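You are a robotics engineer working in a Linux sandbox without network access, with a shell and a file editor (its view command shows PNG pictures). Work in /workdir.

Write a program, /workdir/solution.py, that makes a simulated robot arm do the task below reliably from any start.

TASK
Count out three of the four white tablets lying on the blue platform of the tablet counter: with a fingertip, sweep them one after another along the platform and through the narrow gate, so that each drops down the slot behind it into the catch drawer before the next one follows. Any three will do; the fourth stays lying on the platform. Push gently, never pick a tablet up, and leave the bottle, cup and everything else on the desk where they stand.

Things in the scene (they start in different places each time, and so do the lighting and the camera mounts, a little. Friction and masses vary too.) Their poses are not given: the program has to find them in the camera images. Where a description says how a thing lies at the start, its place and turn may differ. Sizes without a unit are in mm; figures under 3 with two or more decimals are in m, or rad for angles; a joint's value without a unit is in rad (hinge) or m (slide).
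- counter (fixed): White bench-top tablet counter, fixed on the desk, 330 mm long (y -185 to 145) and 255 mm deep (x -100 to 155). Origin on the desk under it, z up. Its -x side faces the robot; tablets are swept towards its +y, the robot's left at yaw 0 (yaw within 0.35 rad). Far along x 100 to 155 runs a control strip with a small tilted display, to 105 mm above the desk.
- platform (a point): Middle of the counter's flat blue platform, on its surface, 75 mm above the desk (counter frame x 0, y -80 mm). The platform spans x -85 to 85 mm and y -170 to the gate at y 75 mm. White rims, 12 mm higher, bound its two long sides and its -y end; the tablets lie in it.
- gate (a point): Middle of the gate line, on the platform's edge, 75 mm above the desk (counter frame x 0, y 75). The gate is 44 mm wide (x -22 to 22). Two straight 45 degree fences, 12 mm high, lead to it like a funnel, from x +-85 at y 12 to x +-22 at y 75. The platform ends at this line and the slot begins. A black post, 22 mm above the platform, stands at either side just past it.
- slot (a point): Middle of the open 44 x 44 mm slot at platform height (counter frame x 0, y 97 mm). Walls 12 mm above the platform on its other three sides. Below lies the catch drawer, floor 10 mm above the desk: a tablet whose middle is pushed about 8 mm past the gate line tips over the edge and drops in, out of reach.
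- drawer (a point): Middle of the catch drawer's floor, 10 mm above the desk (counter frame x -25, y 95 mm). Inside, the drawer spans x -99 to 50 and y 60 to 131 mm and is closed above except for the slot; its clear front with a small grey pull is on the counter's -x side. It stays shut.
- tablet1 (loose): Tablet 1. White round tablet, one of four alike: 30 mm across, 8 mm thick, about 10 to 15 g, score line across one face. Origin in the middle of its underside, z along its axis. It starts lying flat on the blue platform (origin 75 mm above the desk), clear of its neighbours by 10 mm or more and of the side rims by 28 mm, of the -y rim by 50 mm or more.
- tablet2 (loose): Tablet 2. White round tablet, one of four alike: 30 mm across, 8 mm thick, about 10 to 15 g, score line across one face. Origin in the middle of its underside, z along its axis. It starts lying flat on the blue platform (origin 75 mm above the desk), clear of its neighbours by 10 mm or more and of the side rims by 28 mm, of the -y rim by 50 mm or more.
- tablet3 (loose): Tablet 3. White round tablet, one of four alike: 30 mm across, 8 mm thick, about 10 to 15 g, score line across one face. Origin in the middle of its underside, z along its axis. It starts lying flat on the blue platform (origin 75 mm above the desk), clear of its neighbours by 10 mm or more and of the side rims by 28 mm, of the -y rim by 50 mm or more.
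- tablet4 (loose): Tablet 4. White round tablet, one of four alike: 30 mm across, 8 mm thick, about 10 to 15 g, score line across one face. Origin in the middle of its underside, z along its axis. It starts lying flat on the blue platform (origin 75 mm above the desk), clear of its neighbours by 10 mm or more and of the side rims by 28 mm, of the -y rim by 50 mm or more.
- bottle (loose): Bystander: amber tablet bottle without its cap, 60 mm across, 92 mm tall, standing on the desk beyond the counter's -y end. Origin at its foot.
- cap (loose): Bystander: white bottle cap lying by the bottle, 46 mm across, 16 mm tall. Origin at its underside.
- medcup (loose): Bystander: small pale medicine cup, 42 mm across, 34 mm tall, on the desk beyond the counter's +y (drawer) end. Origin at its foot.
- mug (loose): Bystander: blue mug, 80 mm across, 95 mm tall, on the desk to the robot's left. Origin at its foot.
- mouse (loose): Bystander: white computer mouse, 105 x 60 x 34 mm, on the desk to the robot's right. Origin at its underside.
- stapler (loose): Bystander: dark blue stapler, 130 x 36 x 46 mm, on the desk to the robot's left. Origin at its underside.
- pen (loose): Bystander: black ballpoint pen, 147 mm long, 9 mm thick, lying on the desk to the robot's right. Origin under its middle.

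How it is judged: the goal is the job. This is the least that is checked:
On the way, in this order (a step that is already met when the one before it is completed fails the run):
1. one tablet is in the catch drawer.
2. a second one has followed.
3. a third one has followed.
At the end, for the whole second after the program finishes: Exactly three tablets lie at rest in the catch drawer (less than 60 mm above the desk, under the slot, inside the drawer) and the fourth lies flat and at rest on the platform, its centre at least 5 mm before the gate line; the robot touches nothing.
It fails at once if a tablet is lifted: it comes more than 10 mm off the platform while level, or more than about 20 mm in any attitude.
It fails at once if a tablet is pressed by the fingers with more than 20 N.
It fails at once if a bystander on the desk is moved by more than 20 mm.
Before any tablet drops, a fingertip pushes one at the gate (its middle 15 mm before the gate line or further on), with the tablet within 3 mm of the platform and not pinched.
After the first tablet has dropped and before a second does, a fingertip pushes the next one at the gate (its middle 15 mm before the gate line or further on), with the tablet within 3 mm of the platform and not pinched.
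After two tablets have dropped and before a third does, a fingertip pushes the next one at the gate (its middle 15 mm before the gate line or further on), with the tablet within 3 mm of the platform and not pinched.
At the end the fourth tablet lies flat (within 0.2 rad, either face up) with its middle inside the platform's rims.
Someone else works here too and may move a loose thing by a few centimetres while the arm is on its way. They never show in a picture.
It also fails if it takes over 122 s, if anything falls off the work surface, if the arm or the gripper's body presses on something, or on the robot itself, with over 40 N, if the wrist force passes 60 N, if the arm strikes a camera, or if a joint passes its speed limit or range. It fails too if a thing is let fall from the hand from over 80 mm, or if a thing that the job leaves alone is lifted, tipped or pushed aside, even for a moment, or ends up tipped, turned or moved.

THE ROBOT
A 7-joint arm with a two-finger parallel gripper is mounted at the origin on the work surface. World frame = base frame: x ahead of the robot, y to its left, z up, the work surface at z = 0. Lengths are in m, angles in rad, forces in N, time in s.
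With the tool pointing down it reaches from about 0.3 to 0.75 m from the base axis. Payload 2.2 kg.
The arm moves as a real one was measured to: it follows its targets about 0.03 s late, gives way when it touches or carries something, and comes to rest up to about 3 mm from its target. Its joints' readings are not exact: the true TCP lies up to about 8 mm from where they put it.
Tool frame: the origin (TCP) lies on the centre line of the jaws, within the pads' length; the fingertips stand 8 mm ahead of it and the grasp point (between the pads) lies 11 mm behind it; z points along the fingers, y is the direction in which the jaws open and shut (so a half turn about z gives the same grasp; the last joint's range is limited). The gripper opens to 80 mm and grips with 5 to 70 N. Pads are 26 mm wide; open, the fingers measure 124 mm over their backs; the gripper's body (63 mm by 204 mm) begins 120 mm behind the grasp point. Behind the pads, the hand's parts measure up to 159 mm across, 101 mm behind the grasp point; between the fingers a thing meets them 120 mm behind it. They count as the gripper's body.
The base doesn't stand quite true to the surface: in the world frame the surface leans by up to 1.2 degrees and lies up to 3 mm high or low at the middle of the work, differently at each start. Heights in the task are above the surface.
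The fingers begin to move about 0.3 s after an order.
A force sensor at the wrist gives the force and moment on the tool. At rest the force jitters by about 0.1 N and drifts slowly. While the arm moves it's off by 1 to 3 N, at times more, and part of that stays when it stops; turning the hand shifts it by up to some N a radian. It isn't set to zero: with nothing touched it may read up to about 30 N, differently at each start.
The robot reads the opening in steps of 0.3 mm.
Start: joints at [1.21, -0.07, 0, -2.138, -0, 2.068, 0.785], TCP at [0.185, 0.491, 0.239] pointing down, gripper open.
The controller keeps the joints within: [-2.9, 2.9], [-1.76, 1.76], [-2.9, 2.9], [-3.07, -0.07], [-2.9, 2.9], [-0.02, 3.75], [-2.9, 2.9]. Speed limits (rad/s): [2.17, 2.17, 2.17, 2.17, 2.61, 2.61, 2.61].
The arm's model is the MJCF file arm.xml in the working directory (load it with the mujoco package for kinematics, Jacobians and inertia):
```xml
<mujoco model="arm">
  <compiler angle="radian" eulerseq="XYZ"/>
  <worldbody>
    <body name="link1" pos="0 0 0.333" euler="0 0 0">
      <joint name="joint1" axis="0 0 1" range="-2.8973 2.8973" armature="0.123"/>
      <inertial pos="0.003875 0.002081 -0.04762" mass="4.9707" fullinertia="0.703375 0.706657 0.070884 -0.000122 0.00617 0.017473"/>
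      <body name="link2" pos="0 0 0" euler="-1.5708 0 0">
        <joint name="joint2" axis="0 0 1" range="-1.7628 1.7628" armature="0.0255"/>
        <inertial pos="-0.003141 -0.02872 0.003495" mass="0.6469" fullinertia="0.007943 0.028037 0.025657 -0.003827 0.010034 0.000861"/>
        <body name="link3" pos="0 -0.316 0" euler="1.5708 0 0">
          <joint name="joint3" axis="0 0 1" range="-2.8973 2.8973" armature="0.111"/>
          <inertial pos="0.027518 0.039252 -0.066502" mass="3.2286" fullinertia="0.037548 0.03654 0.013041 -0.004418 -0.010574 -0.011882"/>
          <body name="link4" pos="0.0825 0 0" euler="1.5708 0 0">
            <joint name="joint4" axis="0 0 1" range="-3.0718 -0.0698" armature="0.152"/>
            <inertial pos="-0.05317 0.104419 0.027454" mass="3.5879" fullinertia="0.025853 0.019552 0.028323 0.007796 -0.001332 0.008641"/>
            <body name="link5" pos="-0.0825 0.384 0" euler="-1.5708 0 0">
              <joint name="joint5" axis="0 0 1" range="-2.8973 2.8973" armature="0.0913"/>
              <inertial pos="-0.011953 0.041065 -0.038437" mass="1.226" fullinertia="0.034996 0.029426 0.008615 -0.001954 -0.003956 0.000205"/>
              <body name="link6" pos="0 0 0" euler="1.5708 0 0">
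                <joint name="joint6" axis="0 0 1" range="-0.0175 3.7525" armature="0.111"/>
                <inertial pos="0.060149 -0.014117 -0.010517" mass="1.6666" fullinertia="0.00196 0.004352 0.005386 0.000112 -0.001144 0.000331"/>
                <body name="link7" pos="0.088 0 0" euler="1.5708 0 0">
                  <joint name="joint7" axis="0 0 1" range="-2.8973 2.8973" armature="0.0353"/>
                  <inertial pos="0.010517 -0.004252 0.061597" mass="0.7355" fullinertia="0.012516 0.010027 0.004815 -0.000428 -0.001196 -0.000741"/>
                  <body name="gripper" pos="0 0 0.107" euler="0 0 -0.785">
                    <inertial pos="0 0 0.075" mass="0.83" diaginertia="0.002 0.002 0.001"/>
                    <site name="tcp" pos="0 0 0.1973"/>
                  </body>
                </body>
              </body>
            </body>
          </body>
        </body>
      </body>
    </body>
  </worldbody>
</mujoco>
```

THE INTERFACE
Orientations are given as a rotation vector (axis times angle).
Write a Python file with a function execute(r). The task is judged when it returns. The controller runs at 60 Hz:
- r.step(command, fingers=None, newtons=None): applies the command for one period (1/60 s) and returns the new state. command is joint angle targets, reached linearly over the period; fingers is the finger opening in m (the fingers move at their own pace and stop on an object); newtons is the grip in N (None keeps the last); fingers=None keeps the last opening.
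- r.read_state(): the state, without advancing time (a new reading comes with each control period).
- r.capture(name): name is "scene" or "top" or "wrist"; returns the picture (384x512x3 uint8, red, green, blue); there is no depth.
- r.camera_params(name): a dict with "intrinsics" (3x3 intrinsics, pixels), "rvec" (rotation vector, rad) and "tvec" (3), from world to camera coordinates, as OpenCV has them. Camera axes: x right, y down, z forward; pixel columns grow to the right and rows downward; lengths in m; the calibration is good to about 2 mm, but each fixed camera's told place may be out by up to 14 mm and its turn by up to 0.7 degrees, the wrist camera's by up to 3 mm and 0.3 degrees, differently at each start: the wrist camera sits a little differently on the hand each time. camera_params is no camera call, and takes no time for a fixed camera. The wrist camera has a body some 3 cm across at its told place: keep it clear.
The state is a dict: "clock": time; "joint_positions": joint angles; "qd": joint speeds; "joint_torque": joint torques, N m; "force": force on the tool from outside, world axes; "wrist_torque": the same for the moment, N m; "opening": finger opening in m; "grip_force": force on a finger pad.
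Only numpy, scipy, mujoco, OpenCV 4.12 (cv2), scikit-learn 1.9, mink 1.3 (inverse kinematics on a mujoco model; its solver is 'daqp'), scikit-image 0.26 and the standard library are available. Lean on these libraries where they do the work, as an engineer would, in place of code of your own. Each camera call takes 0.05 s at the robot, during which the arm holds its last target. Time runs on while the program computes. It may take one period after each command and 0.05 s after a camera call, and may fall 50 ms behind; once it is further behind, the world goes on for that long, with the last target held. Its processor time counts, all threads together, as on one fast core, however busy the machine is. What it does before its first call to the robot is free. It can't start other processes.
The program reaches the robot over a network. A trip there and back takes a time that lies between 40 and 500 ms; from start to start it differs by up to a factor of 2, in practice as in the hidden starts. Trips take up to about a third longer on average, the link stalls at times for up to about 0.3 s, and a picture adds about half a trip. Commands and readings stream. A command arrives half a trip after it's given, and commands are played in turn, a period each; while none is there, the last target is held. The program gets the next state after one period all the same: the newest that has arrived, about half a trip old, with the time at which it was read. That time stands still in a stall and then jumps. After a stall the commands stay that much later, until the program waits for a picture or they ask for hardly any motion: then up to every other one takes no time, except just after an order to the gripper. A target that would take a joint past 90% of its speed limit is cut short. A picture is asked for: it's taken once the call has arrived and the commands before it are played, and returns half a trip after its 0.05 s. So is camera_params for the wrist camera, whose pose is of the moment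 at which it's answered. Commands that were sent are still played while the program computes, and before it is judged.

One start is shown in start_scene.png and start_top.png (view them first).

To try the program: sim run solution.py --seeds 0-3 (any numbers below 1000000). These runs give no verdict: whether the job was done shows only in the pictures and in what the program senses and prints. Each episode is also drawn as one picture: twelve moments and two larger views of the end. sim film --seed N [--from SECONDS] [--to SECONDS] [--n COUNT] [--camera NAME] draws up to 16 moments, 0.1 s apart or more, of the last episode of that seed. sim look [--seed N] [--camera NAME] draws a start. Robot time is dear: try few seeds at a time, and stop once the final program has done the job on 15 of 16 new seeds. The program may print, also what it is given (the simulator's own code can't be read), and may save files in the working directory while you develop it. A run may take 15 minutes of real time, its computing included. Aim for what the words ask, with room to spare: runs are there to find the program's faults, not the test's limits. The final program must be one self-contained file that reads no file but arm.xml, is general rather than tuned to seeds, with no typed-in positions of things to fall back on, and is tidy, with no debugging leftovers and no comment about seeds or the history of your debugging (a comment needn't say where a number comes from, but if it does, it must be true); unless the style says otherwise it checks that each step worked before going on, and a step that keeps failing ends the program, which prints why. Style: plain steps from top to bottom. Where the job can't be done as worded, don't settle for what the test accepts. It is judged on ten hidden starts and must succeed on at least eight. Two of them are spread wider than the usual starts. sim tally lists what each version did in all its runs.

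View /workdir/start_scene.png

View /workdir/start_top.png

```bash
cd /workdir; ls -la; sim --help; sim run --help; sim look --help; sim film --help; nproc
```

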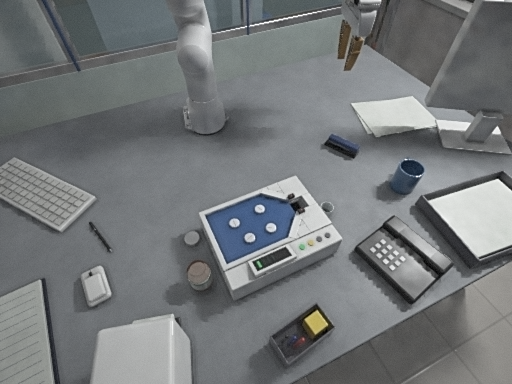

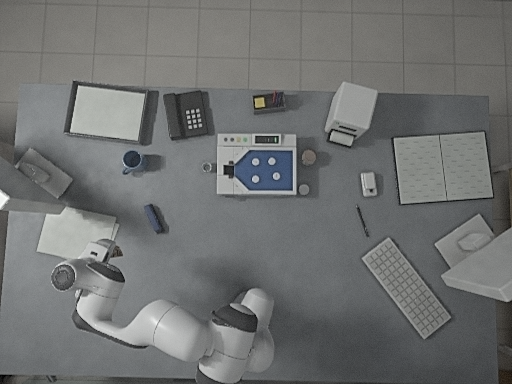

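```text
total 560
drwxr-xr-x  3 agent agent   4096 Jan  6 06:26 .
drwxr-xr-x 23 root  root    4096 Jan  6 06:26 ..
-rw-r--r--  1 agent agent   2538 Jan  1  1970 arm.xml
drwxr-xr-x  2 agent agent   4096 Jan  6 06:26 pics
-rw-r--r--  1 agent agent 282141 Jan  1  1970 start_scene.png
-rw-r--r--  1 agent agent 273384 Jan  1  1970 start_top.png
usage: sim [-h] {run,look,film,tally} ...

positional arguments:
  {run,look,film,tally}

options:
  -h, --help            show this help message and exit
usage: sim run [-h] [--seeds SEEDS] [--film] program

positional arguments:
  program

options:
  -h, --help     show this help message and exit
  --seeds SEEDS
  --film
usage: sim look [-h] [--seed SEED] [--camera CAMERA]

options:
  -h, --help       show this help message and exit
  --seed SEED
  --camera CAMERA
usage: sim film [-h] [--seed SEED] [--from START] [--to STOP] [--n N]
                [--camera CAMERA]

options:
  -h, --help       show this help message and exit
  --seed SEED
  --from START
  --to STOP
  --n N
  --camera CAMERA
4
```

```bash
cd /workdir; sim look --seed 1 --camera wrist; sim look --seed 1; sim look --seed 2; ls pics; python -c "
import cv2
a=cv2.imread('start_scene.png');b=cv2.imread('start_top.png')
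x=cv2.resize(a[160:310,180:360],None,fx=5,fy=5,interpolation=cv2.INTER_CUBIC)
y=cv2.resize(a[0:150,310:410],None,fx=5,fy=5,interpolation=cv2.INTER_CUBIC)
import numpy as np
cv2.imwrite('/tmp/z.png',np.hstack([x,y]))"
```

View /tmp/z.png

```text
picture: /workdir/pics/look_1.png
picture: /workdir/pics/look_2.png
picture: /workdir/pics/look_3.png
look_1.png
look_2.png
look_3.png
```

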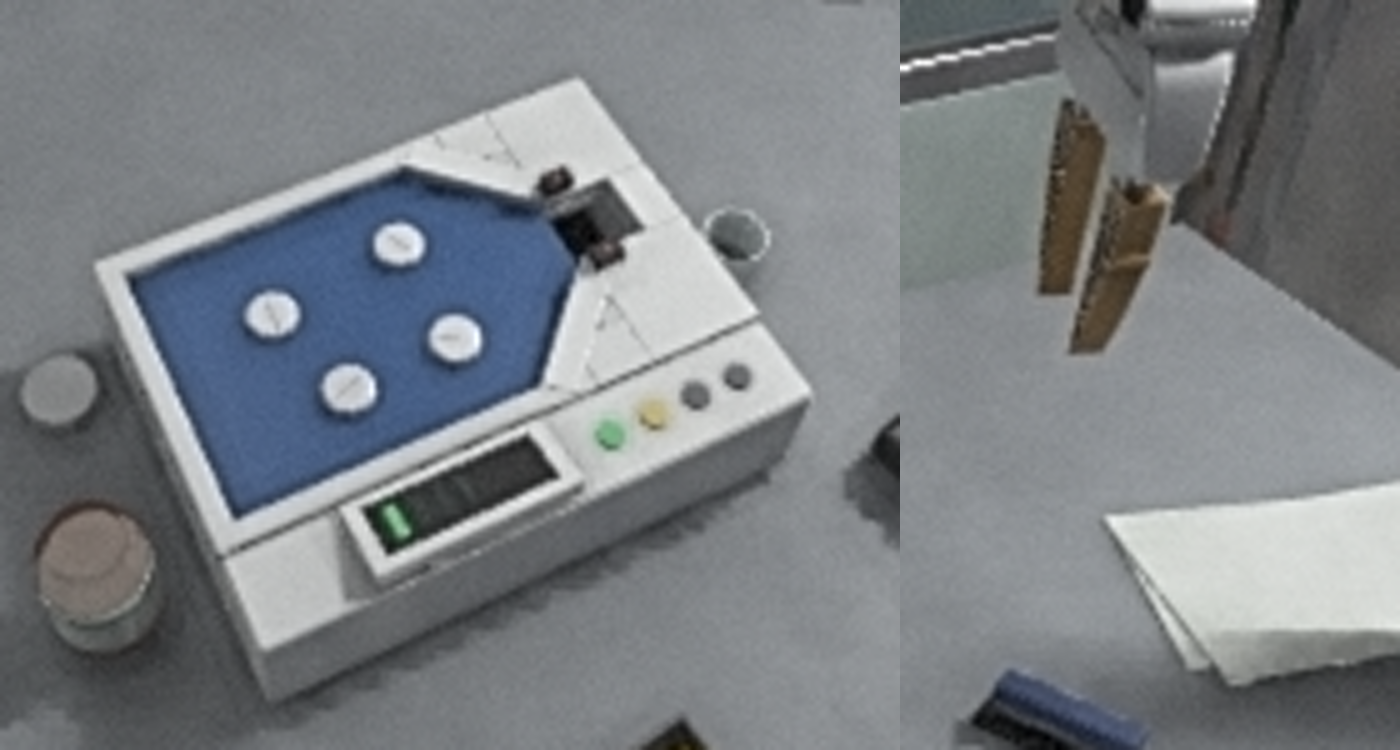

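View /workdir/pics/look_1.png

View /workdir/pics/look_2.png

View /workdir/pics/look_3.png

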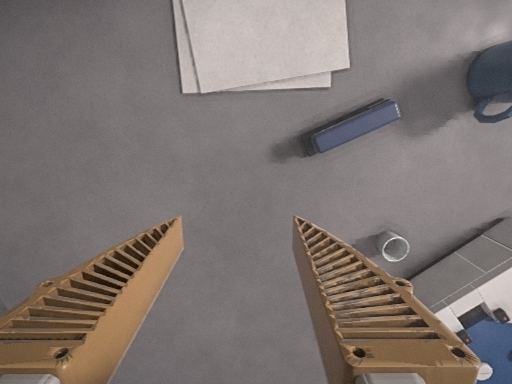

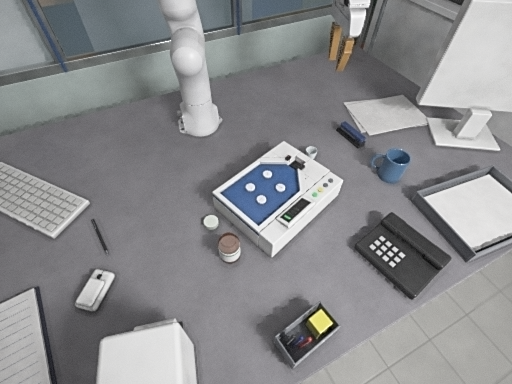

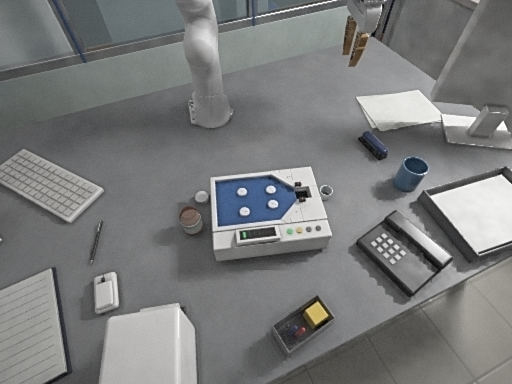

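```bash
cd /workdir; mkdir -p dev; cat > dev/e1.py <<'E'
import numpy as np, mujoco, cv2, pickle
from scipy.spatial.transform import Rotation as Rot
m=mujoco.MjModel.from_xml_path('arm.xml'); d=mujoco.MjData(m)
def fk(q):
    d.qpos[:]=q; mujoco.mj_kinematics(m,d); mujoco.mj_comPos(m,d)
    return d.site_xpos[0].copy(), d.site_xmat[0].reshape(3,3).copy()
def ik(p,R,q):
    q=q.copy(); J=np.zeros((6,7))
    for i in range(5):
        a,B=fk(q); e=np.r_[p-a,Rot.from_matrix(R@B.T).as_rotvec()]
        if np.abs(e).max()<1e-6: break
        mujoco.mj_jacSite(m,d,J[:3],J[3:],0)
        q+=J.T@np.linalg.solve(J@J.T+1e-6*np.eye(6),e)
    return q
def down(y): return Rot.from_euler('z',y).as_matrix()@np.diag([1,-1,-1.])
def execute(r):
    log=[];pics={}
    s=r.read_state(); q=np.array(s['joint_positions']); p,R=fk(q); yaw=np.arctan2(R[1,0],R[0,0])
    S=dict(q=q,p=p,yaw=yaw,s=s)
    def step(p,yaw,f=None):
        S['q']=ik(p,down(yaw),S['q']);S['p']=p;S['yaw']=yaw
        S['s']=s=r.step(S['q'],fingers=f); log.append((p,yaw,S['q'],s)); return s
    def move(p,yaw,T,f=None):
        p0,y0=S['p'],S['yaw'];n=int(T*60)
        for i in range(1,n+1):
            u=i/n;u=u**3*(10-15*u+6*u*u); step(p0+(np.array(p)-p0)*u,y0+(yaw-y0)*u,f)
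    def hold(T,f=None): move(S['p'],S['yaw'],T,f)
    def pic(k,c):
        t=r.read_state()['clock']
        im=r.capture(c); cp=r.camera_params(c); pics[k]=(im,cp,r.read_state(),len(log)); cv2.imwrite(f'dev/{k}.png',im[...,::-1]); print(k,t,r.read_state()['clock'])
        return im,cp
    im,cp=pic('top','top'); pic('scene','scene'); pic('w0','wrist')
    hsv=cv2.cvtColor(cv2.GaussianBlur(im,(3,3),0),cv2.COLOR_RGB2HSV)
    M=cv2.inRange(hsv,(100,90,40),(125,255,255)); cs,_=cv2.findContours(M,0,1); c=max(cs,key=cv2.contourArea)
    mm=cv2.moments(c); u=np.array([mm['m10']/mm['m00'],mm['m01']/mm['m00'],1])
    Rc=cv2.Rodrigues(np.array(cp['rvec']))[0]; o=-Rc.T@np.array(cp['tvec']); v=Rc.T@np.linalg.solve(cp['intrinsics'],u)
    c=o+v*(0.075-o[2])/v[2]; print(c)
    move([c[0]-.04,c[1],.22],0,2.5);hold(.5);pic('w1','wrist')
    hold(1.5,0.0);pic('w2','wrist')
    move([c[0]-.04,c[1],.15],0,1);hold(.5);pic('w3','wrist')
    move([c[0],c[1]-.085,.11],0,1);hold(.5);pic('w4','wrist')
    move([c[0],c[1]-.085,.098],0,.6);hold(1)
    f0=np.mean([l[3]['force'] for l in log[-15:]],0)
    for i in range(600):
        s=step(S['p']-[0,0,.004/60],0)
        if s['force'][2]-f0[2]>4: break
    hold(.7);pic('w5','wrist');pic('s5','scene')
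    move(S['p']+[0,0,.006],0,.6);hold(.5);pic('w6','wrist')
    move(S['p']+[0,0,.03],0,.6);move(S['p']+[0,.15,0],0,4);hold(.5);pic('w7','wrist')
    move(S['p'],1.3,1.5);hold(.5);pic('w8','wrist');pic('s8','scene')
    pickle.dump((log,pics),open('dev/e1.pkl','wb'))
E
sim run dev/e1.py --seeds 2; ls dev
```

```text
seed 2: ran (34.03 s, 0.16 s of it while the program computed)
  peaks (forces smoothed over 0.04 s; joint_speed as a share of its limit): {'wrist_N': 8.52, 'joint_speed': 0.63}
  printed:
    top 0.0 0.3167
    scene 0.3167 0.7333
    w0 0.7333 1.4417
    [ 0.52959929 -0.03163541  0.075     ]
    w1 4.4333 5.3083
    w2 6.8 7.525
    w3 8.975 9.8667
    w4 11.35 12.0667
    w5 20.3333 21.0667
    s5 21.0667 21.5167
    w6 22.6 23.3583
    w7 28.4667 29.2667
    w8 31.2583 32.0083
    s8 32.0083 32.425
seed 2 drawn, picture: /workdir/pics/film_1_2.png
1 run
e1.pkl
e1.py
s5.png
s8.png
scene.png
top.png
w0.png
w1.png
w2.png
w3.png
w4.png
w5.png
w6.png
w7.png
w8.png
```

```bash
cd /workdir; cat > dev/a1.py <<'E'
import sys;sys.path.insert(0,'dev')
from e1 import *
np.set_printoptions(precision=4,suppress=True,linewidth=150)
log,pics=pickle.load(open('dev/e1.pkl','rb'))
for k,(im,cp,s,n) in pics.items():
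    Rc=cv2.Rodrigues(np.array(cp['rvec']))[0]; o=-Rc.T@np.array(cp['tvec'])
    p,R=fk(s['joint_positions'])
    if k[0]=='w': print(k,'tcp',p,'err',(p-log[n-1][0])*1e3 if n else 0,'cam in tool',R.T@(o-p),Rot.from_matrix(R.T@Rc.T).as_rotvec(),s['opening'])
    else: print(k,o,cp)
print(pics['w0'][1])
ims=[pics[k][0][...,::-1] for k in ['w1','w2','w3','w4','w5','w6','w7','w8','s5']]
cv2.imwrite('/tmp/z.png',np.vstack([np.hstack(ims[i:i+3]) for i in (0,3,6)]))
import matplotlib; matplotlib.use('Agg'); import matplotlib.pyplot as P
f,a=P.subplots(4,1,figsize=(16,12))
C=np.array([l[0] for l in log]);X=np.array([fk(l[3]['joint_positions'])[0] for l in log]);F=np.array([l[3]['force'] for l in log])
a[0].plot(np.clip((X-C)*1e3,-8,8));a[0].grid();a[1].plot(F-F[0]);a[1].grid();a[2].plot(C[:,2]);a[2].plot(X[:,2]);a[2].set_ylim(.07,.12);a[3].plot(np.diff([l[3]['clock'] for l in log]))
P.savefig('/tmp/p.png')
E
python dev/a1.py
```

View /tmp/z.png

```text
top [ 0.3011 -0.0065  1.6406] {'intrinsics': array([[377.25  ,   0.    , 253.6552],
       [  0.    , 377.25  , 195.15  ],
       [  0.    ,   0.    ,   1.    ]]), 'rvec': array([ 2.1786, -2.1495,  0.1273]), 'tvec': array([-0.017 ,  0.486 ,  1.5955])}
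scene [ 0.9881 -0.2381  0.8041] {'intrinsics': array([[294.6242,   0.    , 252.4512],
       [  0.    , 294.6242, 190.5831],
       [  0.    ,   0.    ,   1.    ]]), 'rvec': array([ 2.1336,  1.4037, -0.4662]), 'tvec': array([-0.1802, -0.3092,  1.2457])}
w0 tcp [0.185  0.4904 0.2386] err 0 cam in tool [ 0.0821  0.0135 -0.177 ] [-0.2166 -0.2155  1.5611] 0.080372
w1 tcp [ 0.4884 -0.0315  0.2198] err [-1.188   0.0928 -0.2001] cam in tool [ 0.0821  0.0135 -0.177 ] [-0.2166 -0.2155  1.5611] 0.080372
w2 tcp [ 0.4884 -0.0315  0.2198] err [-1.1874  0.0906 -0.2013] cam in tool [ 0.0821  0.0135 -0.177 ] [-0.2166 -0.2155  1.5611] 0.000566
w3 tcp [ 0.4889 -0.0323  0.1497] err [-0.7407 -0.6501 -0.2673] cam in tool [ 0.0821  0.0135 -0.177 ] [-0.2166 -0.2155  1.5611] 0.000566
w4 tcp [ 0.5287 -0.1166  0.1096] err [-0.9391 -0.0069 -0.4065] cam in tool [ 0.0821  0.0135 -0.177 ] [-0.2166 -0.2155  1.5611] 0.000566
w5 tcp [ 0.5287 -0.1163  0.078 ] err [-0.922   0.3194  3.854 ] cam in tool [ 0.0821  0.0135 -0.177 ] [-0.2166 -0.2155  1.5611] 0.000566
s5 [ 0.9881 -0.2381  0.8041] {'intrinsics': array([[294.6242,   0.    , 252.4512],
       [  0.    , 294.6242, 190.5831],
       [  0.    ,   0.    ,   1.    ]]), 'rvec': array([ 2.1336,  1.4037, -0.4662]), 'tvec': array([-0.1802, -0.3092,  1.2457])}
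w6 tcp [ 0.5294 -0.1162  0.0793] err [-0.2346  0.4556 -0.8217] cam in tool [ 0.0821  0.0135 -0.177 ] [-0.2166 -0.2155  1.5611] 0.000566
w7 tcp [0.5289 0.0332 0.1093] err [-0.7091 -0.1215 -0.8461] cam in tool [ 0.0821  0.0135 -0.177 ] [-0.2166 -0.2155  1.5611] 0.000566
w8 tcp [0.5286 0.0335 0.1093] err [-1.0032  0.1178 -0.8399] cam in tool [ 0.0821  0.0135 -0.177 ] [-0.2166 -0.2155  1.5611] 0.000566
s8 [ 0.9881 -0.2381  0.8041] {'intrinsics': array([[294.6242,   0.    , 252.4512],
       [  0.    , 294.6242, 190.5831],
       [  0.    ,   0.    ,   1.    ]]), 'rvec': array([ 2.1336,  1.4037, -0.4662]), 'tvec': array([-0.1802, -0.3092,  1.2457])}
{'intrinsics': array([[273.893 ,   0.    , 257.0179],
       [  0.    , 273.893 , 191.6677],
       [  0.    ,   0.    ,   1.    ]]), 'rvec': array([-2.8217,  0.5163,  0.0707]), 'tvec': array([-0.0132,  0.47  ,  0.5653])}
Traceback (most recent call last):
  File "/workdir/dev/a1.py", line 13, in <module>
    import matplotlib; matplotlib.use('Agg'); import matplotlib.pyplot as P
    ^^^^^^^^^^^^^^^^^
ModuleNotFoundError: No module named 'matplotlib'
```

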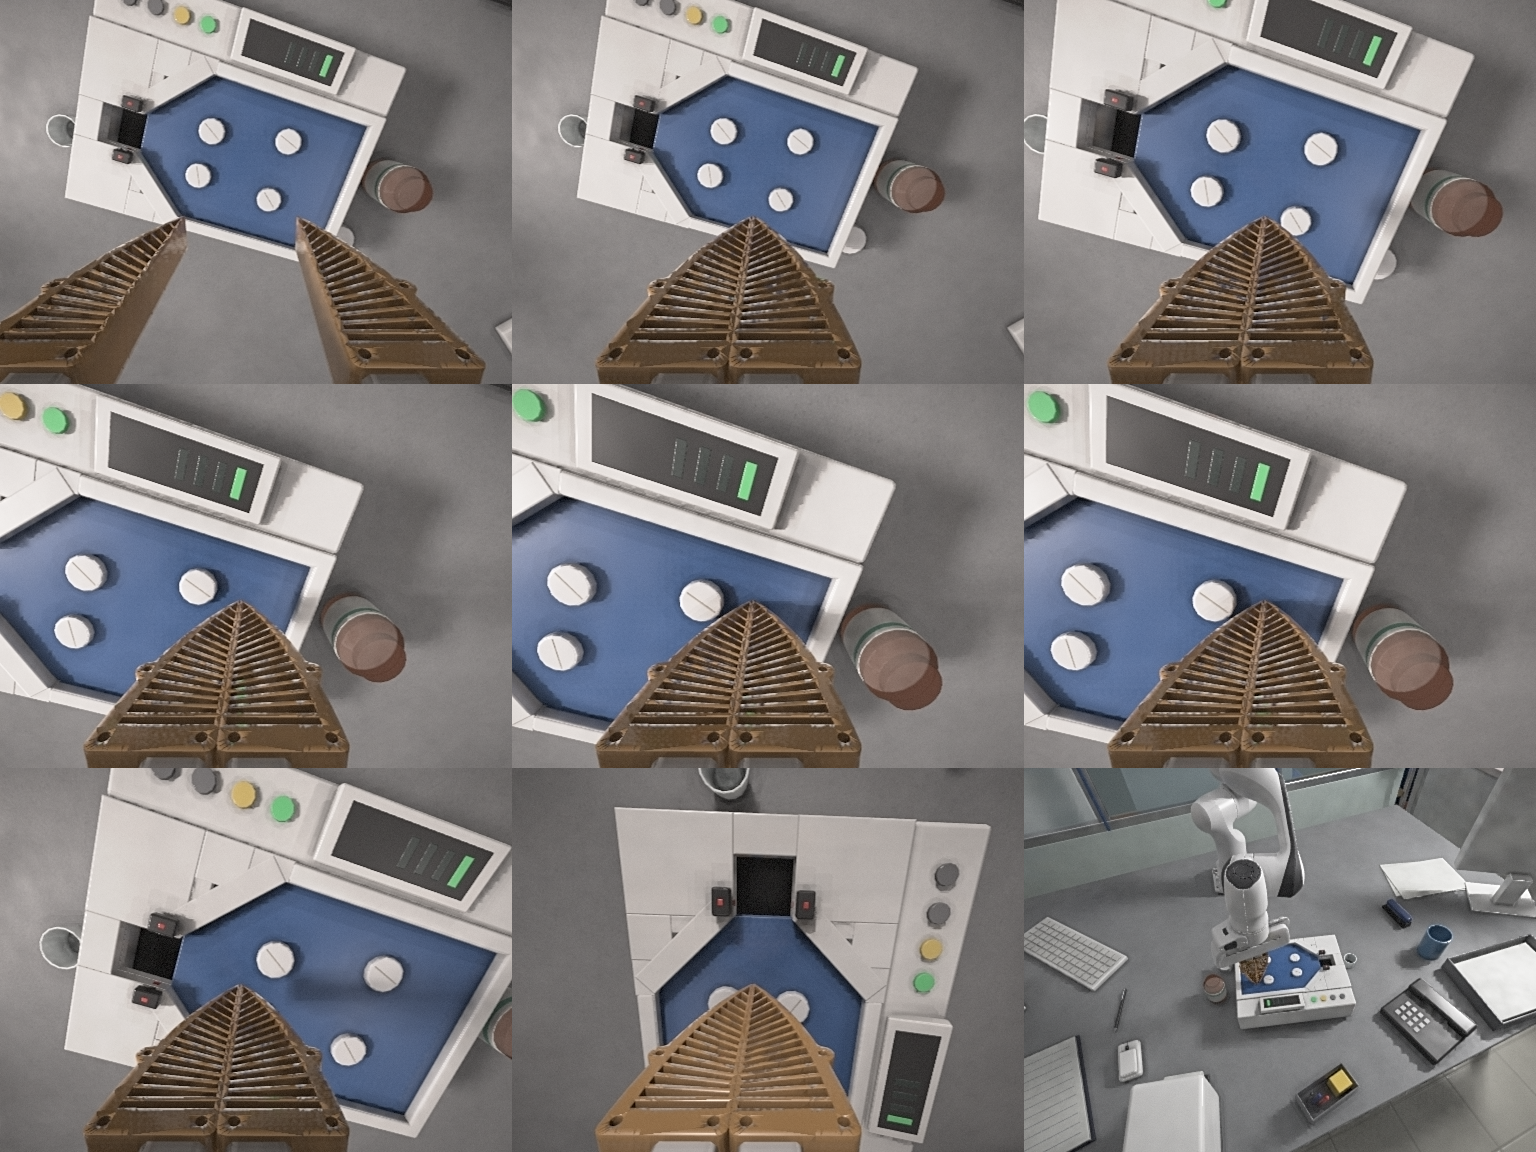

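```bash
cd /workdir; cat > dev/a1.py <<'E'
import sys;sys.path.insert(0,'dev')
from e1 import *
np.set_printoptions(precision=2,suppress=True,linewidth=150)
log,pics=pickle.load(open('dev/e1.pkl','rb'))
C=np.array([l[0] for l in log]);X=np.array([fk(l[3]['joint_positions'])[0] for l in log]);F=np.array([l[3]['force'] for l in log])
n=pics['w5'][3]
for i in list(range(n-480,n-110,20))+list(range(n-110,n+70,4))+list(range(n+70,len(log),15)): print(i,log[i][3]['clock'],C[i]*1e3,(X[i]-C[i])*1e3,F[i]-F[n-400])
a=pics['w1'][0][200:330,140:340,::-1];b=pics['w8'][0][200:330,140:340,::-1];c=pics['s8'][0][150:230,200:330,::-1];e=pics['scene'][0][0:80,290:420,::-1]
z=lambda x:cv2.resize(x,(800,520),interpolation=cv2.INTER_CUBIC)
cv2.imwrite('/tmp/z.png',np.vstack([np.hstack([z(a),z(b)]),np.hstack([z(c),z(e)])]))
E
python dev/a1.py
```

View /tmp/z.png

```text
466 12.3417 [ 529.6  -116.64  104.62] [-0.94 -0.    4.97] [0.11 0.19 0.14]
486 12.6833 [ 529.6  -116.64   98.  ] [-1.42  0.38  7.79] [-0.13 -0.04  1.2 ]
506 13.0083 [ 529.6  -116.64   98.  ] [-0.96  0.11 -0.15] [-0.08  0.21 -0.07]
526 13.325 [ 529.6  -116.64   98.  ] [-0.99 -0.09 -0.15] [-0.01  0.04 -0.  ]
546 13.6917 [ 529.6  -116.64   97.93] [-0.99 -0.09 -0.08] [0. 0. 0.]
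566 14.0083 [ 529.6  -116.64   96.6 ] [-0.99 -0.08  1.25] [-0.08 -0.11 -0.07]
586 14.3333 [ 529.6  -116.64   95.27] [-1.09  0.3   2.29] [ 0.25  0.44 -0.08]
606 14.6333 [ 529.6  -116.64   93.93] [-1.05  0.29  2.3 ] [0.15 0.41 0.19]
626 15.0167 [ 529.6  -116.64   92.6 ] [-1.06  0.29  2.12] [-0.09  0.19  0.02]
646 15.35 [ 529.6  -116.64   91.27] [-1.06  0.28  2.13] [-0.12  0.54  0.1 ]
666 15.6833 [ 529.6  -116.64   89.93] [-1.06  0.28  2.13] [0.15 0.58 0.39]
686 15.9833 [ 529.6  -116.64   88.6 ] [-1.05  0.29  2.36] [0.01 0.41 0.27]
706 16.3167 [ 529.6  -116.64   87.27] [-1.05  0.29  2.33] [0.11 0.34 0.32]
726 16.6667 [ 529.6  -116.64   85.93] [-1.05  0.29  2.27] [ 0.13  0.38 -0.25]
746 17.0167 [ 529.6  -116.64   84.6 ] [-1.05  0.29  2.21] [ 0.38  0.1  -0.09]
766 17.35 [ 529.6  -116.64   83.27] [-1.07  0.27  2.47] [-0.05  0.6  -0.19]
786 17.6417 [ 529.6  -116.64   81.93] [-1.04  0.29  2.66] [-0.02 -0.02 -0.14]
806 18.0083 [ 529.6  -116.64   80.6 ] [-1.04  0.3   2.51] [-0.06  0.02  0.06]
826 18.3417 [ 529.6  -116.64   79.27] [-1.04  0.3   2.51] [0.49 0.25 0.11]
836 18.5 [ 529.6  -116.64   78.6 ] [-1.03  0.29  2.55] [0.15 0.74 0.03]
840 18.5167 [ 529.6  -116.64   78.33] [-1.04  0.3   2.74] [ 0.21  0.76 -0.15]
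844 18.5833 [ 529.6  -116.64   78.07] [-1.03  0.29  2.75] [0.04 0.6  0.07]
848 18.6833 [ 529.6  -116.64   77.8 ] [-1.03  0.3   2.61] [0.29 0.31 0.19]
852 18.725 [ 529.6  -116.64   77.53] [-1.03  0.3   2.71] [0.36 0.4  0.13]
856 18.85 [ 529.6  -116.64   77.27] [-1.03  0.3   2.48] [0.34 0.53 0.  ]
860 18.9 [ 529.6  -116.64   77.  ] [-1.03  0.3   2.55] [ 0.19  0.47 -0.03]
864 18.9667 [ 529.6  -116.64   76.73] [-1.03  0.3   2.55] [ 0.15  0.71 -0.08]
868 18.9667 [ 529.6  -116.64   76.47] [-1.03  0.3   2.82] [ 0.15  0.71 -0.08]
872 18.9667 [ 529.6  -116.64   76.2 ] [-1.03  0.3   3.08] [ 0.15  0.71 -0.08]
876 19.1333 [ 529.6  -116.64   75.93] [-1.02  0.3   2.69] [-0.01  0.38  0.23]
880 19.2 [ 529.6  -116.64   75.67] [-0.98  0.31  2.86] [-0.57  0.52  1.17]
884 19.2667 [ 529.6  -116.64   75.4 ] [-0.98  0.3   3.12] [-0.5   0.5   1.29]
888 19.3833 [ 529.6  -116.64   75.13] [-0.99  0.3   3.31] [-0.49  0.52  1.83]
892 19.4333 [ 529.6  -116.64   74.87] [-0.98  0.31  3.52] [-0.73  0.53  2.34]
896 19.5167 [ 529.6  -116.64   74.6 ] [-0.97  0.31  3.74] [-0.78  0.44  3.06]
900 19.5833 [ 529.6  -116.64   74.33] [-0.97  0.31  3.95] [-1.19  0.52  3.68]
904 19.65 [ 529.6  -116.64   74.13] [-0.97  0.31  4.11] [-1.24  0.47  4.18]
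908 19.7083 [ 529.6  -116.64   74.13] [-0.96  0.31  4.07] [-1.48  0.32  4.79]
912 19.75 [ 529.6  -116.64   74.13] [-0.96  0.31  4.05] [-1.64  0.45  5.22]
916 19.8083 [ 529.6  -116.64   74.13] [-0.95  0.31  4.01] [-1.72  0.5   5.62]
920 19.85 [ 529.6  -116.64   74.13] [-0.95  0.32  3.98] [-1.89  0.3   6.04]
924 19.9167 [ 529.6  -116.64   74.13] [-0.94  0.31  3.94] [-2.1   0.48  6.52]
928 20.0167 [ 529.6  -116.64   74.13] [-0.93  0.32  3.89] [-2.3   0.38  7.46]
932 20.0833 [ 529.6  -116.64   74.13] [-0.93  0.32  3.85] [-2.39  0.44  7.88]
936 20.175 [ 529.6  -116.64   74.13] [-0.92  0.32  3.85] [-2.45  0.4   7.87]
940 20.25 [ 529.6  -116.64   74.13] [-0.92  0.32  3.85] [-2.4   0.42  7.98]
944 20.3167 [ 529.6  -116.64   74.13] [-0.92  0.32  3.85] [-2.46  0.45  7.96]
948 21.5583 [ 529.6  -116.64   74.16] [-0.92  0.32  3.82] [-2.51  0.39  7.86]
952 21.6417 [ 529.6  -116.64   74.46] [-0.92  0.32  3.53] [-2.37  0.4   7.88]
956 21.7 [ 529.6  -116.64   75.16] [-0.92  0.32  2.83] [-2.44  0.37  7.99]
960 21.7667 [ 529.6  -116.64   76.21] [-0.92  0.32  1.78] [-2.43  0.36  7.91]
964 21.8083 [ 529.6  -116.64   77.45] [-0.93  0.32  0.54] [-2.49  0.45  7.84]
968 21.9083 [ 529.6  -116.64   78.62] [-0.92  0.32 -0.63] [-2.45  0.35  7.81]
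972 21.9583 [ 529.6  -116.64   79.51] [-0.92  0.32 -1.52] [-2.43  0.36  7.88]
976 22.025 [ 529.6  -116.64   80.  ] [-0.88  0.31 -1.99] [-2.7   0.17  7.73]
980 22.1 [ 529.6  -116.64   80.13] [-0.78  0.34 -1.96] [-2.84 -0.13  5.7 ]
984 22.1833 [ 529.6  -116.64   80.13] [-0.66  0.37 -1.73] [-2.1   0.05  2.75]
988 22.225 [ 529.6  -116.64   80.13] [-0.61  0.37 -1.62] [-1.    0.21  1.27]
992 22.275 [ 529.6  -116.64   80.13] [-0.53  0.38 -1.44] [-0.04  0.23  0.21]
996 22.35 [ 529.6  -116.64   80.13] [-0.38  0.43 -1.12] [ 0.07  0.53 -0.08]
1000 22.4 [ 529.6  -116.64   80.13] [-0.28  0.44 -0.92] [0.13 0.11 0.16]
1004 22.4667 [ 529.6  -116.64   80.13] [-0.24  0.45 -0.83] [ 0.12  0.09 -0.21]
1008 22.5667 [ 529.6  -116.64   80.13] [-0.24  0.46 -0.82] [-0.01  0.12 -0.21]
1012 23.4 [ 529.6  -116.64   80.14] [-0.24  0.46 -0.83] [-0.02  0.19 -0.11]
1016 23.4583 [ 529.6  -116.64   80.78] [-0.24  0.46 -1.47] [-0.09  0.08 -0.06]
1031 23.7 [ 529.6  -116.64   98.23] [ -0.24   0.45 -18.92] [ 0.01  0.06 -0.01]
1046 23.9417 [ 529.6  -116.64  110.13] [  0.92   0.1  -20.59] [-0.44 -1.12 -1.17]
1061 24.2167 [ 529.6  -116.36  110.13] [-0.03  0.08  0.77] [0.29 0.13 0.96]
1076 24.4417 [ 529.6  -114.45  110.13] [-0.42 -1.38 -0.34] [ 0.37 -0.12  0.07]
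1091 24.6917 [ 529.6  -109.75  110.13] [-0.22 -5.11 -0.34] [ 0.17 -0.61 -0.25]
1106 24.9583 [ 529.6  -101.76  110.13] [ 0.38 -9.22 -0.5 ] [ 0.43  0.36 -0.21]
1121 25.2 [529.6  -90.49 110.13] [  0.15 -13.3   -0.44] [ 0.67  0.4  -0.96]
1136 25.45 [529.6  -76.38 110.13] [ -0.17 -23.1   -0.39] [-0.42 -1.   -1.19]
1151 25.6833 [529.6  -60.16 110.13] [  0.1  -25.89  -0.42] [0.19 0.11 0.6 ]
1166 25.9667 [529.6  -42.81 110.13] [ -0.   -26.65  -0.3 ] [ 0.04 -0.66 -0.24]
1181 26.2167 [529.6  -25.38 110.13] [  0.   -27.31  -0.39] [-0.22  0.49 -0.27]
1196 26.3667 [529.6   -8.95 110.13] [ -0.   -33.14  -0.34] [ 0.01  0.18 -0.94]
1211 26.7 [529.6    5.49 110.13] [  0.02 -25.39  -0.4 ] [-0.13  0.64 -0.53]
1226 26.8917 [529.6   17.17 110.13] [ -0.07 -26.55  -0.29] [ 0.46 -0.49 -0.44]
1241 27.175 [529.6   25.61 110.13] [ -0.03 -18.43  -0.47] [ 0.38 -0.03 -0.47]
1256 27.4667 [529.6   30.73 110.13] [ -0.28 -10.51  -0.56] [ 0.01 -0.2  -0.42]
1271 27.7 [529.6   32.96 110.13] [-0.48 -5.83 -0.71] [0.25 0.26 0.05]
1286 27.9417 [529.6   33.36 110.13] [-0.65 -2.03 -0.82] [-0.06  0.49 -0.28]
1301 28.2083 [529.6   33.36 110.13] [-0.72 -0.28 -0.86] [0.27 0.12 0.03]
1316 28.45 [529.6   33.36 110.13] [-0.71 -0.12 -0.85] [ 0.16  0.29 -0.06]
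1331 29.4833 [529.6   33.36 110.13] [-0.71 -0.12 -0.85] [ 0.21  0.07 -0.02]
1346 29.7417 [529.6   33.36 110.13] [-0.74 -0.01 -0.79] [-0.48  0.49  0.21]
1361 29.9833 [529.6   33.36 110.13] [-0.83  0.93 -0.71] [-0.32 -1.56 -0.28]
1376 30.25 [529.6   33.36 110.13] [-0.87  0.3  -0.64] [-0.16  0.44 -0.14]
1391 30.5 [529.6   33.36 110.13] [-1.02  0.55 -0.78] [ 0.02 -0.04 -0.18]
1406 30.6333 [529.6   33.36 110.13] [-1.01  0.31 -0.74] [-0.56 -0.38  0.05]
1421 30.9917 [529.6   33.36 110.13] [-0.97 -0.39 -0.83] [ 0.25 -0.23 -0.08]
1436 31.2417 [529.6   33.36 110.13] [-1.03  0.29 -0.89] [ 0.32 -0.3  -0.11]
```

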